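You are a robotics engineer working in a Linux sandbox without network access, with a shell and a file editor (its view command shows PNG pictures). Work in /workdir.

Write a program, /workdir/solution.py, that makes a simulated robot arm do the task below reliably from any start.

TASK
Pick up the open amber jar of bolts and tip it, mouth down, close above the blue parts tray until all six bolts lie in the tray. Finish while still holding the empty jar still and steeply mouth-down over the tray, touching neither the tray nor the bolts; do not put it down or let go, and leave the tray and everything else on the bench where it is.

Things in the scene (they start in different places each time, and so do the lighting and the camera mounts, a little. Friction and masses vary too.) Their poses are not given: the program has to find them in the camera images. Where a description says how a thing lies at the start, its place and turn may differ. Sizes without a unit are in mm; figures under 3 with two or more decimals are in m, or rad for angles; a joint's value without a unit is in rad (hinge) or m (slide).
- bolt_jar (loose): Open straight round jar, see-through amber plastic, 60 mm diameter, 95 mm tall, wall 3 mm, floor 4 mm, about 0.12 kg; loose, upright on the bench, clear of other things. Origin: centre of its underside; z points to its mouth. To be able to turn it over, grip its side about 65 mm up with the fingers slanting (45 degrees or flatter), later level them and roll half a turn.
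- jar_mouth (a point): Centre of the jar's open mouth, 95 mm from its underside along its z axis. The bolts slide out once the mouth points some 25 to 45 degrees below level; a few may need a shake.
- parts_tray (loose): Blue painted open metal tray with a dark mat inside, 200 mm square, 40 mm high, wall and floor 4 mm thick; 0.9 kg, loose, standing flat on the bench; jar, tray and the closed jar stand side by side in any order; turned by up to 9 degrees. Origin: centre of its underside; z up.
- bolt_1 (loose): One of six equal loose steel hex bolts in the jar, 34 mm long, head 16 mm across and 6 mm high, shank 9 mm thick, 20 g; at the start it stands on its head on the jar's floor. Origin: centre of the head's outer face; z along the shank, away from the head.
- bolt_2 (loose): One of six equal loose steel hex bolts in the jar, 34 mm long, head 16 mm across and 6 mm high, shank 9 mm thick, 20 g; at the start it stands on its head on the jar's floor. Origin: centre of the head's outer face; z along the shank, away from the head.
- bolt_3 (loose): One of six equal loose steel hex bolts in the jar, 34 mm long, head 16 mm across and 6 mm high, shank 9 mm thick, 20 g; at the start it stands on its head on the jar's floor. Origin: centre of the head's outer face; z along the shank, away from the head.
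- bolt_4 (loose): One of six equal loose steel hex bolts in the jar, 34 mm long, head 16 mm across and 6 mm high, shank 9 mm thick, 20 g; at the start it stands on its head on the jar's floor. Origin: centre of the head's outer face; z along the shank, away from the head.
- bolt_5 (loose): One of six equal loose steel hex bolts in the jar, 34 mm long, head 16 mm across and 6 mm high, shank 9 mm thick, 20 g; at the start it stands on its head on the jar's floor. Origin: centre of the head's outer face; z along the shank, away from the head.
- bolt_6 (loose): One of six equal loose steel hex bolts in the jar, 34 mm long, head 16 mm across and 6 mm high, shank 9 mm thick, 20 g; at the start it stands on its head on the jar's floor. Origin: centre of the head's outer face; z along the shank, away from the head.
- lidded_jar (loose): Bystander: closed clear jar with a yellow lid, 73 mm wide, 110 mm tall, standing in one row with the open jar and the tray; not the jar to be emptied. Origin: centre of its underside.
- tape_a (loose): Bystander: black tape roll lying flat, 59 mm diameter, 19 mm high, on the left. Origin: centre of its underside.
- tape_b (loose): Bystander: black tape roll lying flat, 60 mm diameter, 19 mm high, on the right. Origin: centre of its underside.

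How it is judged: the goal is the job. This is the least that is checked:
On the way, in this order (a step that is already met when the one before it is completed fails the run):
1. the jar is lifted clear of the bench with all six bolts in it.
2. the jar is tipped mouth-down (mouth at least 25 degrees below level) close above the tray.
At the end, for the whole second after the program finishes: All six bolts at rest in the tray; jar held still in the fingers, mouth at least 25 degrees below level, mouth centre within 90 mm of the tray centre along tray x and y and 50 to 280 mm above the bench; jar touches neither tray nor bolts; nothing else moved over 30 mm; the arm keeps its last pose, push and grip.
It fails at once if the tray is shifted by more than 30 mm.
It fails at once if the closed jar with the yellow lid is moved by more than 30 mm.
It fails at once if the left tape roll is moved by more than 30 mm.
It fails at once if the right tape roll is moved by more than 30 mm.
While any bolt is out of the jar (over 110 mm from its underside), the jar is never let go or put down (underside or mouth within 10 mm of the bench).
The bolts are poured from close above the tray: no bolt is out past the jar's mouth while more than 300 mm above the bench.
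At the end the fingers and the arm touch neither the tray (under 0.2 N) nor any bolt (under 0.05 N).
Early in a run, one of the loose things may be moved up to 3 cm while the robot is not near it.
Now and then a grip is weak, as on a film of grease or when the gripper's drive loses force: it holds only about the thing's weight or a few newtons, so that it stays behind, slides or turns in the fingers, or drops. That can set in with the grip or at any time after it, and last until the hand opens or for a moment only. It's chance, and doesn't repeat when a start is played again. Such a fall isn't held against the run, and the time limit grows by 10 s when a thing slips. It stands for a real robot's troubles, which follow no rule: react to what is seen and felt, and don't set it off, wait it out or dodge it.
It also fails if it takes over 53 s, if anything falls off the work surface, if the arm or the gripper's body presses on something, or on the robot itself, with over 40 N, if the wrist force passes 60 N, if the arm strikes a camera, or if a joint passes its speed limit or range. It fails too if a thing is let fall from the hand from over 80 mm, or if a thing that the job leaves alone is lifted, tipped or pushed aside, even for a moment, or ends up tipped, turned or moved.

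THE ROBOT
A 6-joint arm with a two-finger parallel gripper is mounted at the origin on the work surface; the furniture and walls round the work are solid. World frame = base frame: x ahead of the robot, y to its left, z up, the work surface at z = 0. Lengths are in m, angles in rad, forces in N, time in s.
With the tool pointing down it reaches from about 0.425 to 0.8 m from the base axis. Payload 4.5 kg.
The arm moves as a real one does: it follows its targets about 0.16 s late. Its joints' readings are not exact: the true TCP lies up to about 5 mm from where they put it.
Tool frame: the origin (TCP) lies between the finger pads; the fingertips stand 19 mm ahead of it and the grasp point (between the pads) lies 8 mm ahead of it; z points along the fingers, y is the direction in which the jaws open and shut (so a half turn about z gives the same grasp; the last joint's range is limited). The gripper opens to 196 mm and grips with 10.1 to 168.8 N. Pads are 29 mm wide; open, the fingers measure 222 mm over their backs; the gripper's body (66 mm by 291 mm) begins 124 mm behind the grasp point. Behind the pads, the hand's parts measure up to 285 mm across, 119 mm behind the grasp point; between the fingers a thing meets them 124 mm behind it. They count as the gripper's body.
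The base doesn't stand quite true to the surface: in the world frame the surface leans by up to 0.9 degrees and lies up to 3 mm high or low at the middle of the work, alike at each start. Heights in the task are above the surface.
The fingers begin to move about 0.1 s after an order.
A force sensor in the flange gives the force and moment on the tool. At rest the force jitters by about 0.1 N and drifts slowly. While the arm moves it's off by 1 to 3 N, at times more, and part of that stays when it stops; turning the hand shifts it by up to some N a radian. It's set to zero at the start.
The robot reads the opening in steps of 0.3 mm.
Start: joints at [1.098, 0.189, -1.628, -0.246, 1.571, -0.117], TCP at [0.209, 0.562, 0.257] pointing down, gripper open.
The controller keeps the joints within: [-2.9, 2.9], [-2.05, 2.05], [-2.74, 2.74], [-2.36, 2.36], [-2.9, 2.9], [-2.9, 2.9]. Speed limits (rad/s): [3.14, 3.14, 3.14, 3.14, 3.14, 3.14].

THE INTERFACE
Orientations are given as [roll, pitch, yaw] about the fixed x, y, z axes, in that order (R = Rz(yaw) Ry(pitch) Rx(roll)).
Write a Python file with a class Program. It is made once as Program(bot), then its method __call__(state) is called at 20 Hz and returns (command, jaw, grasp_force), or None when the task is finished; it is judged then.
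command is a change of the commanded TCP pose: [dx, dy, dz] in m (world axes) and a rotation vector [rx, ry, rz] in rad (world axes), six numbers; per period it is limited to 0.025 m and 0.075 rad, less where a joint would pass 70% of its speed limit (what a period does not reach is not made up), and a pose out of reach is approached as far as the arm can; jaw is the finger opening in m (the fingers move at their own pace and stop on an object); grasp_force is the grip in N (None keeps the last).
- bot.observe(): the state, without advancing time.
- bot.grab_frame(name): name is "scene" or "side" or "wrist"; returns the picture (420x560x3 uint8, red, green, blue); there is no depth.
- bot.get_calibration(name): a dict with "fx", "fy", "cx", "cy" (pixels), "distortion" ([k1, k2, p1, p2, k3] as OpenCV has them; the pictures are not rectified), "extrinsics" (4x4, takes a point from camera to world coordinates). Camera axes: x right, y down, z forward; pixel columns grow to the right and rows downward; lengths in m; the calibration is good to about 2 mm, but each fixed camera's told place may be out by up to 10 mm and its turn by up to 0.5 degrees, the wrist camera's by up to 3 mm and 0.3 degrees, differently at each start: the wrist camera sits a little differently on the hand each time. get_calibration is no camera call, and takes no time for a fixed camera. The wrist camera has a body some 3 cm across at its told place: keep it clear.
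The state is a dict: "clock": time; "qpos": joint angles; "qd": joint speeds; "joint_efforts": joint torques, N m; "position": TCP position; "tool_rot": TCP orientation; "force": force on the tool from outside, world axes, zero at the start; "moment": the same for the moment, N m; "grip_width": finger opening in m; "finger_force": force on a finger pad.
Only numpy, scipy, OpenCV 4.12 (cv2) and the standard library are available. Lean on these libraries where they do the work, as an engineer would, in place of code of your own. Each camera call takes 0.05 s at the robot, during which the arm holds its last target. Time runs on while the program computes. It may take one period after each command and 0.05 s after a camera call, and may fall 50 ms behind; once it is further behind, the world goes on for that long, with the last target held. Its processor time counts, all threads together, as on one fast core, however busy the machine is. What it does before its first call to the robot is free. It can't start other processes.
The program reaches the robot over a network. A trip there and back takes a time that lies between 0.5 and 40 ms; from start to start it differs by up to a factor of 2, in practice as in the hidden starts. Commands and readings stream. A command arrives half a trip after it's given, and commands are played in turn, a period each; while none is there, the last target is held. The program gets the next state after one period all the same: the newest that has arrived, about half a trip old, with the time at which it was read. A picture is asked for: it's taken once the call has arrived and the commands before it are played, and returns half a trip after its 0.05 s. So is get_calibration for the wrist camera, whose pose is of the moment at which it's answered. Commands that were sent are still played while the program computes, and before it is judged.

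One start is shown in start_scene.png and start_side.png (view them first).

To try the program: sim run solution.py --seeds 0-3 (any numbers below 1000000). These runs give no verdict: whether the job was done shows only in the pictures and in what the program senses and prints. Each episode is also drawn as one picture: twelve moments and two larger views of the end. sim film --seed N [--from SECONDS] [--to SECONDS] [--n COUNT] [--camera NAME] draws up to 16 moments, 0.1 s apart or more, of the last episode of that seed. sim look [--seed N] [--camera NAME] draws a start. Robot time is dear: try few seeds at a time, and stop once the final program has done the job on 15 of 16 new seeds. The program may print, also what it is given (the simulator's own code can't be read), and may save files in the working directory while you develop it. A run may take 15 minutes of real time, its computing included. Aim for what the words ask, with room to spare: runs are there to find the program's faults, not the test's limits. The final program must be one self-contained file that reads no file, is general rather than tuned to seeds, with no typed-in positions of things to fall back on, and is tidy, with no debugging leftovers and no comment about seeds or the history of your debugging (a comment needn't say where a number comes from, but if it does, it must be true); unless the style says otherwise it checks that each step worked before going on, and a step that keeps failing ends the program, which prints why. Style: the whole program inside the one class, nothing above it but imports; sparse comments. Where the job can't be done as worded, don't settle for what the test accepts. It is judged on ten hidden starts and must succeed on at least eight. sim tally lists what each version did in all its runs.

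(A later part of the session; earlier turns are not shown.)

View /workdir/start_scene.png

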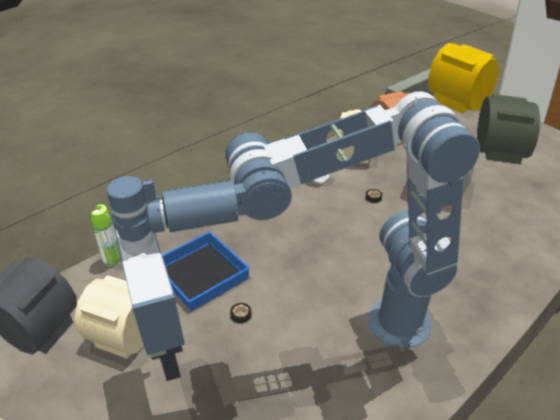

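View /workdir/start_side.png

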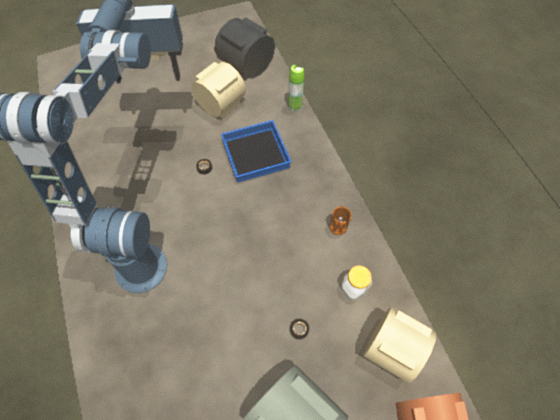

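```bash
cd /workdir; cat > solution.py <<'E'
import cv2
import numpy as np
from scipy.interpolate import PchipInterpolator
from scipy.optimize import least_squares
from scipy.spatial.transform import Rotation


class Program:
    """Grips the jar from the side, carries it to the tray and rolls it mouth-down."""

    class Failed(Exception):
        pass

    class Slipped(Exception):
        pass

    SHOULDER, UPPER, FORE, OFFSET, WRIST, TOOL = 0.2644, 0.3739, 0.3106, 0.0701, 0.2245, 0.2986
    LIMITS = np.array([2.9, 2.05, 2.74, 2.36, 2.9, 2.9]) - 0.03
    BODY_ROW = 285  # the gripper's body fills the wrist picture below this row
    PAD, GRIP_HEIGHT, SLANT = 0.006, 0.062, np.radians(20)
    OPEN, GRIP_FORCE = 0.12, 70.0
    LANE = 0.44  # the hand stays this near the middle of the bench
    COLOURS = {"jar": ((5, 115, 35), (19, 255, 255)),
               "tray": ((102, 125, 45), (118, 255, 255)),
               "lid": ((21, 100, 130), (33, 255, 255))}

    def __init__(self, bot):
        self.bot = bot
        self.state = bot.observe()
        self.q = np.array(self.state["qpos"])
        self.jaw = self.OPEN
        self.cameras = {name: bot.get_calibration(name) for name in ("side", "scene", "wrist")}
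        self.mount = np.linalg.inv(self.tool_pose()) @ self.cameras["wrist"]["extrinsics"]
        self.shapes = {"jar": self.cylinder(0.03, 0, 0.095),
                       "lid": self.cylinder(0.034, 0.096, 0.11),
                       "tray": self.grid([-0.1, 0.1], [-0.1, 0.1], [0, 0.04])}
        self.things = {}
        self.held = None  # the jar in the tool frame: x, y, z of its gripped point, and its lean
        self.steps = self.job()

    def __call__(self, state):
        self.state = state
        try:
            return next(self.steps, None)
        except self.Failed as why:
            print("Stopped:", why)
            return None

    # Geometry

    @staticmethod
    def grid(*axes):
        return np.stack(np.meshgrid(*axes), -1).reshape(-1, 3).astype(float)

    def cylinder(self, radius, *heights):
        r, angle, z = self.grid([radius], np.arange(32) * np.pi / 16, heights).T
        return np.c_[r * np.cos(angle), r * np.sin(angle), z]

    @staticmethod
    def turn(axes, *angles):
        return Rotation.from_euler(axes, np.stack(np.broadcast_arrays(*angles), -1)).as_matrix()

    def attitude(self, heading, slant, roll=0.0):
        """Fingers along the heading, slanting down; at no roll the camera is underneath."""
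        return self.turn("ZYZ", heading, np.pi / 2 + slant, roll)

    def in_hand(self, points, held):
        return (np.asarray(points) - [0, 0, self.GRIP_HEIGHT]) @ self.attitude(0, held[3]) + held[:3]

    def jar_axis(self, rot):
        return rot @ self.attitude(0, self.held[3])[2]

    def forward(self, q):
        q1, q2, q3, q4, q5, q6 = np.moveaxis(q, -1, 0)
        links = ((self.UPPER, q2), (self.FORE, q2 - q3), (self.WRIST, q2 - q3 + q4))
        out = sum(n * np.sin(a) for n, a in links)
        up = sum(n * np.cos(a) for n, a in links) + self.SHOULDER
        rot = self.turn("ZYZ", q1, q2 - q3 + q4, q5 - np.pi / 2) @ self.turn("YZ", np.pi / 2, q6 + np.pi)
        c, s = np.cos(q1), np.sin(q1)
        wrist = np.stack([out * c - self.OFFSET * s, out * s + self.OFFSET * c, up], -1)
        return wrist + self.TOOL * rot[..., 2], rot

    def inverse(self, pos, rot):
        """Joints with the elbow up and the wrist link hanging (joint 5 negative); NaN out of reach."""
        wrist = pos - self.TOOL * rot[..., 2]
        with np.errstate(invalid="ignore"):
            out = np.sqrt(wrist[..., 0] ** 2 + wrist[..., 1] ** 2 - self.OFFSET ** 2)
            q1 = np.arctan2(wrist[..., 1], wrist[..., 0]) - np.arctan2(self.OFFSET, out)
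            ahead = rot[..., 0, 2] * np.cos(q1) + rot[..., 1, 2] * np.sin(q1)
            q5 = -np.arccos(rot[..., 0, 2] * np.sin(q1) - rot[..., 1, 2] * np.cos(q1))
            lean = np.arctan2(rot[..., 2, 2], -ahead) % (2 * np.pi)
            x = out - self.WRIST * np.sin(lean)
            z = wrist[..., 2] - self.WRIST * np.cos(lean) - self.SHOULDER
            bend = np.arccos((x * x + z * z - self.UPPER ** 2 - self.FORE ** 2) / (2 * self.UPPER * self.FORE))
        q2 = np.arctan2(x, z) - np.arctan2(self.FORE * np.sin(bend), self.UPPER + self.FORE * np.cos(bend))
        link = np.stack([np.sin(lean) * np.cos(q1), np.sin(lean) * np.sin(q1), np.cos(lean)], -1)
        q6 = np.arctan2(-(link * rot[..., 1]).sum(-1), (link * rot[..., 0]).sum(-1))
        return np.stack([q1, q2, -bend, lean - q2 - bend, q5, q6], -1)

    def joints(self, keys, n=8):
        """Joint path through keys of (x, y, z, heading, slant, roll) for the point between the pads."""
        keys = np.vstack([np.linspace(a, b, n, endpoint=False) for a, b in zip(keys, keys[1:])] + [keys[-1]])
        rot = self.attitude(*keys[:, 3:].T)
        return self.inverse(keys[:, :3] - self.PAD * rot[..., 2], rot)

    def here(self):
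        pos, rot = self.forward(self.q)
        heading, tilt, roll = Rotation.from_matrix(rot).as_euler("ZYZ")
        return np.r_[pos + self.PAD * rot[:, 2], heading, tilt - np.pi / 2, roll]

    @staticmethod
    def at_height(key, z):
        return np.r_[key[:2], z, key[3:]]

    def tool_pose(self):
        pose = np.eye(4)
        pose[:3, :3] = Rotation.from_euler("xyz", self.state["tool_rot"]).as_matrix()
        pose[:3, 3] = self.state["position"]
        return pose

    # Vision

    def look(self, camera):
        cal = self.cameras[camera]
        return {"name": camera, "hsv": cv2.cvtColor(self.bot.grab_frame(camera), cv2.COLOR_RGB2HSV),
                "K": np.array([[cal["fx"], 0, cal["cx"]], [0, cal["fy"], cal["cy"]], [0, 0, 1]]),
                "distortion": np.array(cal["distortion"]),
                "pose": self.tool_pose() @ self.mount if camera == "wrist" else np.array(cal["extrinsics"])}

    def outlines(self, view, kind):
        """Undistorted edge points of the largest blobs of a thing's colour, without the picture's border."""
        mask = cv2.inRange(view["hsv"], *self.COLOURS[kind])
        if view["name"] == "wrist":
            mask = mask[:self.BODY_ROW]
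        mask = cv2.morphologyEx(mask, cv2.MORPH_CLOSE, np.ones((3, 3), np.uint8))
        for contour in cv2.findContours(mask, cv2.RETR_EXTERNAL, cv2.CHAIN_APPROX_SIMPLE)[0]:
            cv2.drawContours(mask, [cv2.convexHull(contour) if kind == "tray" else contour], -1, 255, -1)
        mask = cv2.morphologyEx(mask, cv2.MORPH_OPEN, np.ones((5, 5), np.uint8))
        contours = cv2.findContours(mask, cv2.RETR_EXTERNAL, cv2.CHAIN_APPROX_NONE)[0]
        for contour in sorted(contours, key=cv2.contourArea, reverse=True)[:4]:
            edge = contour[((contour > 1) & (contour < np.array(mask.shape[::-1]) - 2)).all((1, 2))]
            if cv2.contourArea(contour) > 120 and len(edge) > 30:
                edge = edge[::1 + len(edge) // 120].astype(float)
                yield cv2.undistortPoints(edge, view["K"], view["distortion"])[:, 0]

    @staticmethod
    def misfit(view, pose, edge, points):
        """Pixel distances of edge points from the silhouette of a convex body."""
        local = (points - pose[:3, 3]) @ pose[:3, :3]
        flat = local[:, :2] / np.maximum(local[:, 2:], 0.02)
        corners = flat[cv2.convexHull(flat.astype(np.float32), returnPoints=False)[:, 0]]
        normals = (np.roll(corners, -1, 0) - corners) @ [[0, -1], [1, 0]]
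        normals /= np.linalg.norm(normals, axis=1, keepdims=True)
        return (edge @ normals.T - (corners * normals).sum(1)).max(1) * view["K"][0, 0] + 0.5

    def locate(self, view, kind, near=None, within=0.05):
        """Place (x, y, z, yaw) of a thing standing upright, from its silhouette; None if none fits."""
        shape, pose = self.shapes[kind], view["pose"]
        eye, close_up = pose[:3, 3], view["name"] == "wrist"
        height_slack = 0.005 if close_up and kind == "jar" else 0.0003
        best, best_share = None, 0.7
        for edge in self.outlines(view, kind):
            def residual(p):
                points = shape @ self.turn("zy", p[3], 0).T + p[:3]
                return np.r_[self.misfit(view, pose, edge, points), p[2] / height_slack, p[3] * (kind != "tray")]

            ray = pose[:3, :3] @ np.r_[edge.mean(0), 1]
            start = near if close_up else eye + ray * (shape[:, 2].mean() - eye[2]) / ray[2]
            fit = least_squares(residual, [*start[:2], 0, 0], loss="soft_l1", x_scale=[1, 1, 1, 10], max_nfev=20)
            share = np.mean(np.abs(fit.fun[:-2]) < (2.5 if close_up else 1.3))
            if near is None:
                plausible = 0.3 < np.hypot(*fit.x[:2]) < 0.9 and abs(fit.x[1]) < self.LANE
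            else:
                plausible = np.linalg.norm(fit.x[:2] - near[:2]) < within
            if plausible and share > best_share and abs(fit.x[2]) < 0.02:
                best, best_share = fit.x, share
        return best

    def survey(self, *kinds):
        """Updates the places of the things that a fixed camera sees; returns those that neither does."""
        missing = set(kinds)
        for camera in ("side", "scene"):
            view = self.look(camera) if missing else None
            for kind in sorted(missing):
                place = self.locate(view, kind, self.things.get(kind))
                if place is not None:
                    self.things[kind] = place
                    missing.remove(kind)
        return missing

    def jar_in_hand(self, view):
        """The jar's pose between the fingers; None if it isn't seen there."""
        edges = list(self.outlines(view, "jar"))
        for leans in ([0], [-0.6, 0.6, -1.4, 1.4, -2.3, 2.3, np.pi]):
            fits = []
            for edge in edges[:2]:
                def residual(p):
                    points = self.in_hand(self.shapes["jar"], p)
                    return np.r_[self.misfit(view, self.mount, edge, points), (p - self.held) * [20, 200, 100, 1]]

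                for lean in leans:
                    fit = least_squares(residual, self.held + [0, 0, 0, lean], loss="soft_l1",
                                        x_scale=[1, 1, 1, 15], max_nfev=15, ftol=1e-3)
                    if np.mean(np.abs(fit.fun[:-4]) < 2) > 0.8 and abs(fit.x[1]) < 0.015 and abs(fit.x[2]) < 0.07:
                        fits.append((fit.cost, fit.x))
            if fits:
                return min(fits, key=lambda f: f[0])[1]
        return None

    def bolt_marks(self, view):
        """Share of the jar's wall that shows edges across it; an empty jar is plain along its length."""
        to_camera = np.linalg.inv(self.mount)
        inside = self.in_hand(self.cylinder(0.021, 0.02, 0.07), self.held) @ to_camera[:3, :3].T + to_camera[:3, 3]
        pixels = cv2.projectPoints(inside, np.zeros(3), np.zeros(3), view["K"], view["distortion"])[0]
        region = np.zeros(view["hsv"].shape[:2], np.uint8)
        cv2.fillConvexPoly(region, cv2.convexHull(pixels.astype(np.int32)), 1)
        region[self.BODY_ROW:] = 0
        light = cv2.cvtColor(cv2.cvtColor(view["hsv"], cv2.COLOR_HSV2RGB), cv2.COLOR_RGB2GRAY)
        light = cv2.GaussianBlur(light.astype(np.float32), (0, 0), 1.5)
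        edges = np.abs(cv2.Sobel(light, cv2.CV_32F, 0, 1, scale=1 / 8)) > 0.9
        return edges[region > 0].mean() if region.any() else 0.0

    # Planning

    def clearance(self, path):
        """Least room along a joint path, to the bench, the things on it and the robot's own base."""
        if not (np.abs(path) < self.LIMITS).all() or np.abs(np.diff(path, axis=0)).max() > 1:
            return -1.0
        pos, rot = self.forward(path)
        half = 0.013 + (self.OPEN / 2 if self.held is None else 0.03)
        parts = [(self.grid([-0.033, 0.033], np.linspace(-0.146, 0.146, 9), [-0.111, -0.18, -0.245]), 0),
                 (self.grid([-0.015, 0.015], [-half, half], [0.019, -0.03, -0.075]), 0),
                 (self.mount[None, :3, 3], 0.02),
                 (self.grid([0], [0], [-0.27, -0.3, -0.335]), 0.045)]
        if self.held is not None:
            parts.append((self.in_hand(self.shapes["jar"][::5], self.held), 0))
        radius = np.concatenate([np.full(len(p), r) for p, r in parts])
        p = np.vstack([p for p, _ in parts]) @ rot.transpose(0, 2, 1) + pos[:, None]
        lid, tray = self.things["lid"], self.things["tray"]
        from_wall = np.abs(((p - tray[:3]) @ self.turn("zy", tray[3], 0))[..., :2]).max(-1) - 0.098
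        solids = [(np.linalg.norm(p[..., :2] - lid[:2], axis=-1) - 0.047, p[..., 2] - 0.11),
                  (np.abs(from_wall) - 0.015, p[..., 2] - 0.04),
                  (np.linalg.norm(p[..., :2], axis=-1) - 0.11, p[..., 2] - 0.6)]
        room = np.min([np.maximum(*s) for s in solids] + [p[..., 2] - 0.015, self.LANE - np.abs(p[..., 1])], 0)
        return (room - radius).min()

    def roomiest(self, options, what):
        """Picks from (keys, cost) options; room beyond 3 cm earns nothing, and a straight wrist is preferred."""
        best, best_score = None, -np.inf
        for keys, cost in sorted(options, key=lambda option: option[1]):
            if 0.03 - cost < best_score:
                break
            path = self.joints(keys, 3 if len(keys) > 4 else 8)
            room = self.clearance(path)
            score = min(room, 0.03) - cost - 0.006 * np.abs(path[:, 4] + np.pi / 2).max()
            if room > 0.008 and score > best_score:
                best, best_score = keys, score
        if best is None:
            raise self.Failed(f"no clear way to {what}")
        return best

    @staticmethod
    def headings(place):
        return np.arctan2(place[1], place[0]) + np.radians(np.arange(-48, 49, 6))

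    def plan_grasp(self):
        """The pose from which the jar is sighted, and the grasp."""
        jar, options = self.things["jar"], []
        for extra in np.radians([0, 7, 14]):
            for heading in self.headings(jar):
                grasp = np.r_[jar[:2], self.GRIP_HEIGHT, heading, self.SLANT + extra, 0]
                above = grasp + [-0.02 * np.cos(heading), -0.02 * np.sin(heading), 0.055, 0, 0, 0]
                options.append((np.array([above, grasp]), 0.08 * extra))
        return self.roomiest(options, "grip the jar")

    def over_tray(self, heights, heading, slants, rolls):
        """Keys that put the mouth just short of the tray's centre, so that the bolts land about there."""
        rot = self.attitude(heading, slants, rolls)
        aim = rot @ (self.in_hand([0, 0, 0.115], self.held) - [0, 0, self.PAD])
        points = self.things["tray"][:2] - aim[:, :2]
        return np.column_stack(np.broadcast_arrays(*points.T, heights, heading, slants, rolls))

    def plan_pour(self):
        """The fingers dip while the wide hand stands on end, which keeps the mouth low, and level out last."""
        tray, options = self.things["tray"], []
        rolls = np.radians([0, 45, 85, 120, 140, 152, 163])
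        for dip, height, cost in ((30, 0.122, 0), (20, 0.145, 0.007), (20, 0.18, 0.02), (20, 0.23, 0.035)):
            slants = np.radians([20, dip, dip, dip, 0.9 * dip, 0.5 * dip, 0])
            heights = height + np.array([0.012, 0.006, 0, 0, 0, 0, 0])
            for side in (-1, 1):
                for heading in self.headings(tray):
                    keys = self.over_tray(heights, heading, slants, side * rolls)
                    outward = max(0, abs(keys[3, 1]) - self.LANE + 0.1)
                    options.append((keys, cost + 0.3 * outward))
        return self.roomiest(options, "pour")

    def plan_transfer(self, goal, lowest):
        start = self.here()
        options = [(np.array([start, self.at_height(start, z), self.at_height(goal, z), goal]), 0.05 * z)
                   for z in lowest + np.array([0, 0.035, 0.07, 0.11])]
        return self.roomiest(options, "cross the bench")

    # Motion

    def command(self, q):
        (p0, r0), (p1, r1) = self.forward(self.q), self.forward(q)
        self.q = q
        return np.r_[p1 - p0, Rotation.from_matrix(r1 @ r0.T).as_rotvec()], self.jaw, self.GRIP_FORCE

    def wait(self, seconds):
        for _ in range(round(seconds / 0.05)):
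            yield self.command(self.q)

    def follow(self, path, pace, watch=False, ramp=8):
        """Follows a joint path from the present target; pace is the share of top speed."""
        path = np.vstack([self.q, path])
        if not (np.abs(path) < self.LIMITS + 0.02).all():
            raise self.Failed("a pose is out of reach")
        pos, rot = self.forward(path)
        turns = Rotation.from_matrix(rot[1:] @ rot[:-1].transpose(0, 2, 1)).magnitude()
        periods = np.max([np.abs(np.diff(path, axis=0)).max(1) / 0.08, turns / 0.065,
                          np.linalg.norm(np.diff(pos, axis=0), axis=1) / 0.02], 0) / pace
        clock = np.r_[0, np.cumsum(periods + 1e-6)]
        speed = np.convolve(np.ones(int(np.ceil(clock[-1]))), np.hanning(ramp + 2)[1:-1])
        force = np.array(self.state["force"])
        for i, t in enumerate(np.cumsum(speed) / speed.sum() * clock[-1]):
            if np.linalg.norm(self.state["force"] - force) > 25:
                raise self.Failed("the hand met something")
            if watch and (i % 7 == 6 or not self.gripping()):
                self.check_grip()
            yield self.command(np.array([np.interp(t, clock, joint) for joint in path.T]))

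    def move(self, keys, pace, **options):
        yield from self.follow(self.joints([self.here(), *keys]), pace, **options)

    def flip_wrist(self, goal):
        """Joint 5 crosses zero, where the wrist is singular, while the other joints stand still."""
        goal = self.joints([goal])[0]
        middle = (self.q + goal) / 2
        keys = np.array([self.q, middle, middle, goal])
        keys[1:3, 4] = 0.25, -0.25
        yield from self.follow(PchipInterpolator([0, 1, 1.3, 2.3], keys)(np.linspace(0, 2.3, 60)), 1.0)
        yield from self.wait(0.5)
        if np.abs(self.state["qpos"] - self.q).max() > 0.3:
            raise self.Failed("the wrist did not turn over")
        self.q = np.array(self.state["qpos"])

    # Holding the jar

    def gripping(self):
        return 0.055 < self.state["grip_width"] < 0.066 and self.state["finger_force"] > self.GRIP_FORCE / 3

    def check_grip(self):
        if not self.gripping():
            raise self.Slipped(f"the fingers press with {self.state['finger_force']:.0f} N "
                               f"at {1000 * self.state['grip_width']:.0f} mm")
        seen = self.jar_in_hand(self.look("wrist"))
        if seen is not None and (abs(seen[0] - self.held[0]) > 0.004 or abs(seen[3] - self.held[3]) > 0.15):
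            raise self.Slipped("the jar moved in the fingers")

    def refresh_grip(self):
        """Measures anew how the jar sits; False if the hand is empty."""
        if self.state["grip_width"] < 0.05:
            return False
        seen = self.jar_in_hand(self.look("wrist"))
        if seen is not None:
            self.held = seen
        return True

    def grip(self):
        for _ in range(3):
            above, grasp = self.plan_grasp()
            start = self.here()
            if np.linalg.norm(start[:2] - above[:2]) > 0.04:
                yield from self.move(self.plan_transfer(above, 0.18), 0.8)
            else:
                yield from self.move([above], 0.7)
            yield from self.wait(0.35)
            jar = self.locate(self.look("wrist"), "jar", grasp, within=0.08)
            if jar is None:
                self.survey("jar")
                continue
            self.things["jar"] = jar
            if np.linalg.norm(jar[:2] - grasp[:2]) < 0.02:
                break
        else:
            raise self.Failed("the wrist camera does not find the jar standing")
        grasp[:3] = jar[:3] + [0, 0, self.GRIP_HEIGHT]
        yield from self.move([grasp], 0.45)
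        yield from self.wait(0.2)
        self.jaw = 0.0
        yield from self.wait(0.75)
        self.held = np.array([0, 0, self.PAD, grasp[4]])
        if not self.refresh_grip():
            raise self.Slipped("the fingers closed on nothing")

    def carry(self):
        """Takes the jar to the tray and rolls it nearly level; returns the rest of the pour."""
        yield from self.move([self.here() + [0, 0, 0.015, 0, 0, 0]], 0.3, watch=True, ramp=5)
        yield from self.wait(0.15)
        self.check_grip()
        self.survey("tray", "lid")
        pour = self.plan_pour()
        self.check_grip()
        yield from self.move(self.plan_transfer(pour[0], 0.135), 0.6, watch=True)
        yield from self.move(pour[:3], 0.8, watch=True)
        self.check_grip()
        return pour[3:]

    def set_down(self):
        """Stands the jar on the nearest free spot, on the bench or in the tray."""
        start = self.here()
        upright = np.r_[start[:4], np.clip(self.held[3], self.SLANT, 0.6), 0]
        if abs(start[5]) > 0.1:
            upright[2] = max(start[2], 0.135)
            yield from self.move([upright], 0.9)
            yield from self.wait(0.2)
            if not self.refresh_grip():
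                return
        rot = self.attitude(*upright[3:])
        drop = -((self.in_hand(self.shapes["jar"], self.held) - [0, 0, self.PAD]) @ rot[2]).min()
        if start[2] - drop > 0.025:
            held, self.held = self.held, None
            tray, lid = self.things["tray"], self.things["lid"]
            options = []
            for shift in self.grid(np.arange(-5, 6) * 0.025, np.arange(-5, 6) * 0.025, [0]):
                spot = np.r_[upright[:2] + shift[:2], self.GRIP_HEIGHT, upright[3:]]
                from_tray = np.abs(((spot[:3] - tray[:3]) @ self.turn("zy", tray[3], 0))[:2]).max()
                if abs(from_tray - 0.1) > 0.055 and spot[0] < max(tray[0], self.things["jar"][0]) + 0.03:
                    keys = np.array([upright, self.at_height(spot, upright[2]), spot])
                    options.append((keys, 0.2 * np.linalg.norm(shift)))
            upright = self.roomiest(options, "set the jar down")[1]
            self.held = held
            yield from self.move([upright], 0.7, ramp=5)
        if self.refresh_grip():
            drop = -((self.in_hand(self.shapes["jar"], self.held) - [0, 0, self.PAD]) @ rot[2]).min()
            floor = self.things["jar"][2] + (0.005 if start[2] - drop > 0.025 else 0.001)
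            yield from self.move([self.at_height(upright, np.clip(drop + floor, 0.055, upright[2]))], 0.5)
            yield from self.wait(0.25)

    def start_over(self):
        if self.refresh_grip():
            yield from self.set_down()
        self.jaw, self.held = self.OPEN, None
        yield from self.wait(0.7)
        start = self.here()
        yield from self.move([self.at_height(start, max(start[2], 0.14)), np.r_[start[:2], 0.18, start[3:5], 0]], 0.7)
        yield from self.wait(0.3)
        del self.things["jar"]
        if self.survey("jar"):
            jar = self.locate(self.look("wrist"), "jar", start, within=0.15)
            if jar is None:
                raise self.Failed("the jar fell and is not standing anywhere in sight")
            self.things["jar"] = jar

    def aim_down(self):
        """Turns a jar that has shifted in the fingers mouth-down over the tray again."""
        start, options = self.here(), []
        for roll in (np.copysign(np.radians(163), start[5]), 0):
            for slant in np.radians(np.arange(-30, 61, 10)):
                down = -np.arcsin(self.jar_axis(self.attitude(start[3], slant, roll))[2])
                for height in np.arange(0.122, 0.26, 0.025) if down > np.radians(30) else ():
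                    goal = self.over_tray([height], start[3], [slant], [roll])[0]
                    top = max(height, start[2], 0.2 if abs(roll - start[5]) > 1 else 0)
                    keys = np.array([self.at_height(start, top), self.at_height(goal, top), goal])
                    options.append((keys, 0.05 * max(0, np.radians(60) - down) + 0.2 * height))
        yield from self.move(self.roomiest(options, "turn the jar mouth-down"), 0.6)

    def shake(self):
        start = self.here()
        jolt = start + [0, 0, 0.02, 0, 0, -0.12 * np.sign(start[5])]
        yield from self.move([jolt, start] * 3, 0.9, ramp=2)

    def pour(self, keys):
        yield from self.move(keys, 0.45)
        for _ in range(5):
            yield from self.wait(0.8)
            before = self.held
            if not self.refresh_grip():
                raise self.Failed("the jar fell out of the hand while pouring")
            pose = self.tool_pose()
            mouth = pose[:3, :3] @ self.in_hand([0, 0, 0.095], self.held) + pose[:3, 3]
            down = np.degrees(-np.arcsin(self.jar_axis(pose[:3, :3])[2]))
            off = np.linalg.norm(mouth[:2] - self.things["tray"][:2])
            moved = abs(self.held[0] - before[0]) > 0.004 or abs(self.held[3] - before[3]) > 0.15
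            if down < 35 or off > 0.05 or mouth[2] < 0.075 or (moved and down < 55):
                trouble = "the jar does not stay mouth-down over the tray"
                yield from self.aim_down()
            elif moved:
                trouble = "the jar keeps moving in the fingers"
            elif self.bolt_marks(self.look("wrist")) > 0.02:
                trouble = "something stays in the jar"
                yield from self.shake()
            else:
                print(f"Jar empty; mouth {down:.0f} degrees down, {1000 * mouth[2]:.0f} mm up, "
                      f"{1000 * off:.0f} mm from the tray's centre")
                return
        yield from self.wait(0.5)
        raise self.Failed(trouble)

    def job(self):
        for _ in range(3):
            missing = self.survey(*(set(self.shapes) - set(self.things)))
        if missing:
            raise self.Failed(f"cannot find: {', '.join(sorted(missing))}")
        yield from self.flip_wrist(self.at_height(self.plan_grasp()[0], 0.24))
        self.survey(*self.shapes)
        for _ in range(4):
            try:
                yield from self.grip()
                rest = yield from self.carry()
                break
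            except self.Slipped as why:
                print(f"Gripping again at {self.state['clock']:.1f} s: {why}")
                yield from self.start_over()
        else:
            raise self.Failed("the jar keeps slipping")
        yield from self.pour(rest)
E
cat > t2.py <<'E'
import pickle,glob,numpy as np,time,os,cv2
from solution import Program
np.set_printoptions(precision=3,suppress=True,linewidth=200)
K=pickle.load(open('data/kin.pkl','rb'))
W=[l for l in K if 'cal' in l][0]
class Bot:
    def __init__(s,d): s.d=d
    def observe(s): return dict(W,qpos=np.array([1.098,0.189,-1.628,-0.246,1.571,-0.117]))
    def grab_frame(s,n): return s.d[n][0]
    def get_calibration(s,n): return W['cal'] if n=='wrist' else s.d[n][1]
if __name__=='__main__':
  for f in sorted(glob.glob('data/start_*'),key=os.path.getmtime):
    p=Program(Bot(pickle.load(open(f,'rb'))))
    t=time.time(); m=p.survey(*p.shapes); t1=time.time(); g=p.plan_grasp(); t2=time.time()
    cg=p.clearance(p.joints(g)); p.held=np.array([0,0,p.PAD,g[1,4]])
    k=p.plan_pour(); t3=time.time(); pp=p.joints(k); p.q=p.joints([g[1]+[0,0,.015,0,0,0]])[0]
    try: tr=p.plan_transfer(k[0],.135); tr=(tr[1,2],p.clearance(p.joints(tr)))
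    except Exception as e: tr=e
    print(f[-10:-4],m,p.things,'\n   ',g[1],round(cg,3),k[3],pp[-1],round(p.clearance(pp),3),tr,np.diff([t,t1,t2,t3,time.time()]))
  V,S=pickle.load(open('data/run_bffe50.pkl','rb'))
  p=Program(Bot(pickle.load(open('data/start_bffe50.pkl','rb')))); p.survey(*p.shapes); print(p.things)
  p.held=np.array([0,0,p.PAD,p.SLANT])
  for i,v in enumerate(V):
    t=time.time()
    if v['name']=='wrist':
        print(i,'wrist',p.locate(v,'jar',p.things['jar']) if i<10 else '',p.locate(v,'tray',p.things['tray']),end=' ')
        t=time.time()
        if i>=7: print(p.jar_in_hand(v),round(time.time()-t,3),p.bolt_marks(v),end='')
        print()
    else: print(i,v['name'],[p.locate(v,k,p.things[k]) for k in p.shapes])
E
python3 t2.py
```

```text
dbf3de set() {'jar': array([ 0.592, -0.23 , -0.   , -0.202]), 'lid': array([ 0.561,  0.004, -0.   , -0.077]), 'tray': array([ 0.65 ,  0.292,  0.   , -0.131])} 
    [ 0.592 -0.23   0.062 -0.162  0.349  0.   ] 0.028 [0.658 0.343 0.122 0.422 0.524 2.094] [ 0.291  0.594 -1.8    0.748 -1.702  2.845] 0.022 no clear way to cross the bench [0.099 0.019 0.099 0.011]
f058c9 set() {'jar': array([ 0.584,  0.341, -0.   , -0.06 ]), 'lid': array([ 0.466, -0.246, -0.   ,  0.022]), 'tray': array([ 0.631, -0.138,  0.   , -0.038])} 
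    [0.584 0.341 0.062 0.633 0.349 0.   ] 0.028 [ 0.618 -0.188  0.122 -0.844  0.524 -2.094] [-0.009  0.611 -1.766  0.764 -0.736 -2.845] 0.014 no clear way to cross the bench [0.064 0.018 0.102 0.01 ]
bffe50 set() {'jar': array([ 0.508,  0.053, -0.   ,  0.123]), 'lid': array([ 0.636, -0.27 , -0.   , -0.094]), 'tray': array([0.602, 0.321, 0.   , 0.066])} 
    [ 0.508  0.053  0.062 -0.106  0.349  0.   ] 0.028 [ 0.644  0.292  0.122  0.385  0.524 -2.094] [ 0.351  0.538 -1.911  0.693 -1.605 -2.845] 0.012 no clear way to cross the bench [0.076 0.019 0.11  0.009]
8f6194 set() {'jar': array([ 0.496,  0.36 , -0.   , -0.012]), 'lid': array([ 0.541, -0.273, -0.   ,  0.424]), 'tray': array([ 0.659,  0.094,  0.   , -0.112])} 
    [0.496 0.36  0.062 1.047 0.349 0.   ] 0.028 [0.671 0.144 0.122 0.351 0.524 2.094] [-0.159  0.518 -1.95   0.674 -2.081  2.845] 0.024 no clear way to cross the bench [0.086 0.021 0.104 0.009]
fbe554 set() {'jar': array([ 0.535,  0.079, -0.   , -0.058]), 'lid': array([ 0.537,  0.264, -0.   , -0.06 ]), 'tray': array([ 0.629, -0.117,  0.   , -0.135])} 
    [0.535 0.079 0.062 0.671 0.349 0.   ] 0.02 [ 0.627 -0.169  0.122 -0.603  0.524 -2.094] [-0.096  0.519 -1.948  0.675 -1.064 -2.845] 0.024 no clear way to cross the bench [0.085 0.036 0.108 0.01 ]
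33cc85 set() {'jar': array([ 0.698,  0.002, -0.   , -0.016]), 'lid': array([ 0.679,  0.309, -0.   , -0.397]), 'tray': array([ 0.651, -0.282,  0.   , -0.057])} 
    [ 0.698  0.002  0.062 -0.102  0.349  0.   ] 0.028 [ 0.654 -0.334  0.122 -0.514  0.524 -2.094] [-0.539  0.588 -1.811  0.742 -1.596 -2.845] 0.024 no clear way to cross the bench [0.111 0.019 0.062 0.009]
70a6a0 set() {'jar': array([ 0.646, -0.207, -0.   ,  0.01 ]), 'lid': array([ 0.644, -0.035, -0.   , -0.046]), 'tray': array([ 0.64 ,  0.218,  0.   , -0.096])} 
    [ 0.646 -0.207  0.062 -0.101  0.349  0.   ] 0.028 [0.647 0.269 0.122 0.433 0.524 2.094] [ 0.108  0.526 -1.934  0.681 -1.896  2.845] 0.022 no clear way to cross the bench [0.086 0.018 0.075 0.011]
8dde25 set() {'jar': array([ 0.56 ,  0.049, -0.   , -0.409]), 'lid': array([ 0.577, -0.231, -0.   ,  0.036]), 'tray': array([0.553, 0.274, 0.   , 0.098])} 
    [ 0.56   0.049  0.062 -0.018  0.349  0.   ] 0.028 [0.553 0.325 0.122 0.565 0.524 2.094] [ 0.2    0.42  -2.139  0.583 -1.936  2.845] 0.024 no clear way to cross the bench [0.081 0.018 0.111 0.01 ]
5516c5 set() {'jar': array([ 0.602,  0.047, -0.   ,  0.004]), 'lid': array([ 0.613, -0.245, -0.   ,  0.239]), 'tray': array([0.645, 0.298, 0.   , 0.097])} 
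    [ 0.602  0.047  0.062 -0.027  0.349  0.   ] 0.028 [0.647 0.349 0.122 0.537 0.524 2.094] [ 0.23   0.59  -1.809  0.743 -1.878  2.845] 0.023 no clear way to cross the bench [0.082 0.021 0.105 0.01 ]
b05d47 set() {'jar': array([ 0.537, -0.14 , -0.   ,  0.038]), 'lid': array([ 0.596,  0.294, -0.   ,  0.054]), 'tray': array([ 0.64 ,  0.103,  0.   , -0.049])} 
    [ 0.537 -0.14   0.062 -0.359  0.349  0.   ] 0.028 [0.645 0.154 0.122 0.473 0.524 2.094] [-0.226  0.506 -1.974  0.662 -2.27   2.845] 0.022 no clear way to cross the bench [0.078 0.017 0.104 0.01 ]
67626c set() {'jar': array([ 0.466,  0.106, -0.   , -0.044]), 'lid': array([ 0.619, -0.242, -0.   ,  0.011]), 'tray': array([0.625, 0.317, 0.   , 0.113])} 
    [ 0.466  0.106  0.062 -0.09   0.349  0.   ] 0.028 [ 0.667  0.287  0.122  0.365  0.524 -2.094] [ 0.337  0.572 -1.844  0.726 -1.599 -2.845] 0.014 no clear way to cross the bench [0.105 0.017 0.096 0.009]
747c08 set() {'jar': array([ 0.603, -0.155, -0.   ,  0.044]), 'lid': array([ 0.545,  0.292, -0.   , -0.001]), 'tray': array([ 0.653,  0.1  ,  0.   , -0.105])} 
    [ 0.603 -0.155  0.062 -0.357  0.349  0.   ] 0.028 [0.664 0.15  0.122 0.361 0.524 2.094] [-0.153  0.509 -1.968  0.665 -2.085  2.845] 0.024 no clear way to cross the bench [0.074 0.018 0.107 0.009]
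{'jar': array([ 0.508,  0.053, -0.   ,  0.123]), 'lid': array([ 0.636, -0.27 , -0.   , -0.094]), 'tray': array([0.602, 0.321, 0.   , 0.066])}
0 side [array([ 0.508,  0.053, -0.   ,  0.123]), array([ 0.636, -0.271, -0.   ,  0.266]), array([0.602, 0.321, 0.   , 0.066])]
1 side [array([ 0.508,  0.052, -0.   ,  0.123]), array([ 0.636, -0.271, -0.   ,  0.071]), array([0.602, 0.321, 0.   , 0.066])]
2 scene [None, None, array([0.604, 0.305, 0.   , 0.06 ])]
3 wrist [ 0.514  0.045  0.001 -0.074] None 
4 scene [None, None, array([0.604, 0.305, 0.   , 0.059])]
5 side [array([ 0.509,  0.053, -0.   ,  0.515]), array([ 0.635, -0.27 , -0.   , -0.085]), array([0.602, 0.321, 0.   , 0.061])]
6 wrist [ 0.514  0.046  0.003 -0.039] [0.6   0.308 0.007 0.059] 
7 wrist [0.513 0.046 0.004 0.088] [0.603 0.309 0.005 0.058] [-0.     0.001  0.005  0.415] 0.012 0.10974569039085168
8 wrist [0.513 0.046 0.004 0.076] [0.603 0.309 0.005 0.059] [-0.     0.001  0.005  0.412] 0.011 0.10855094726062468
9 scene [None, None, array([0.604, 0.305, 0.   , 0.058])]
10 side [array([ 0.506,  0.051, -0.   ,  0.321]), array([ 0.636, -0.27 , -0.   , -0.236]), array([0.602, 0.321, 0.   , 0.066])]
11 wrist  None [-0.     0.001  0.004  0.412] 0.012 0.10923365762075439
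12 scene [None, None, array([0.604, 0.305, 0.   , 0.056])]
13 side [None, array([ 0.636, -0.271, -0.   , -0.039]), array([0.603, 0.326, 0.   , 0.056])]
14 wrist  [0.601 0.311 0.013 0.026] [-0.001  0.001  0.006  0.403] 0.01 0.1135005973715651
15 scene [None, None, array([ 0.603,  0.306, -0.   ,  0.047])]
16 side [None, array([ 0.636, -0.27 , -0.   , -0.092]), None]
17 wrist  [ 0.609  0.316 -0.002  0.056] [-0.     0.001  0.005  0.414] 0.012 0.07714627069465779
18 scene [None, None, array([0.604, 0.305, 0.   , 0.058])]
19 side [None, array([ 0.635, -0.27 , -0.   , -0.078]), None]
20 wrist  [0.607 0.313 0.    0.062] [-0.     0.     0.005  0.424] 0.01 0.0
21 scene [None, None, array([0.604, 0.306, 0.   , 0.052])]
22 side [None, array([ 0.635, -0.27 , -0.   ,  0.109]), None]
23 wrist  None [-0.     0.     0.006  0.432] 0.01 0.0
24 scene [None, None, array([ 0.603,  0.305, -0.   ,  0.051])]
25 side [None, array([ 0.635, -0.27 , -0.   ,  0.1  ]), None]
26 wrist  None [-0.     0.001  0.005  0.444] 0.01 0.0
27 scene [None, None, None]
28 side [None, array([ 0.635, -0.27 , -0.   , -0.09 ]), None]
29 wrist  None [-0.     0.     0.005  0.443] 0.011 0.0
30 scene [None, None, None]
31 side [None, array([ 0.636, -0.271, -0.   ,  0.145]), None]
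```

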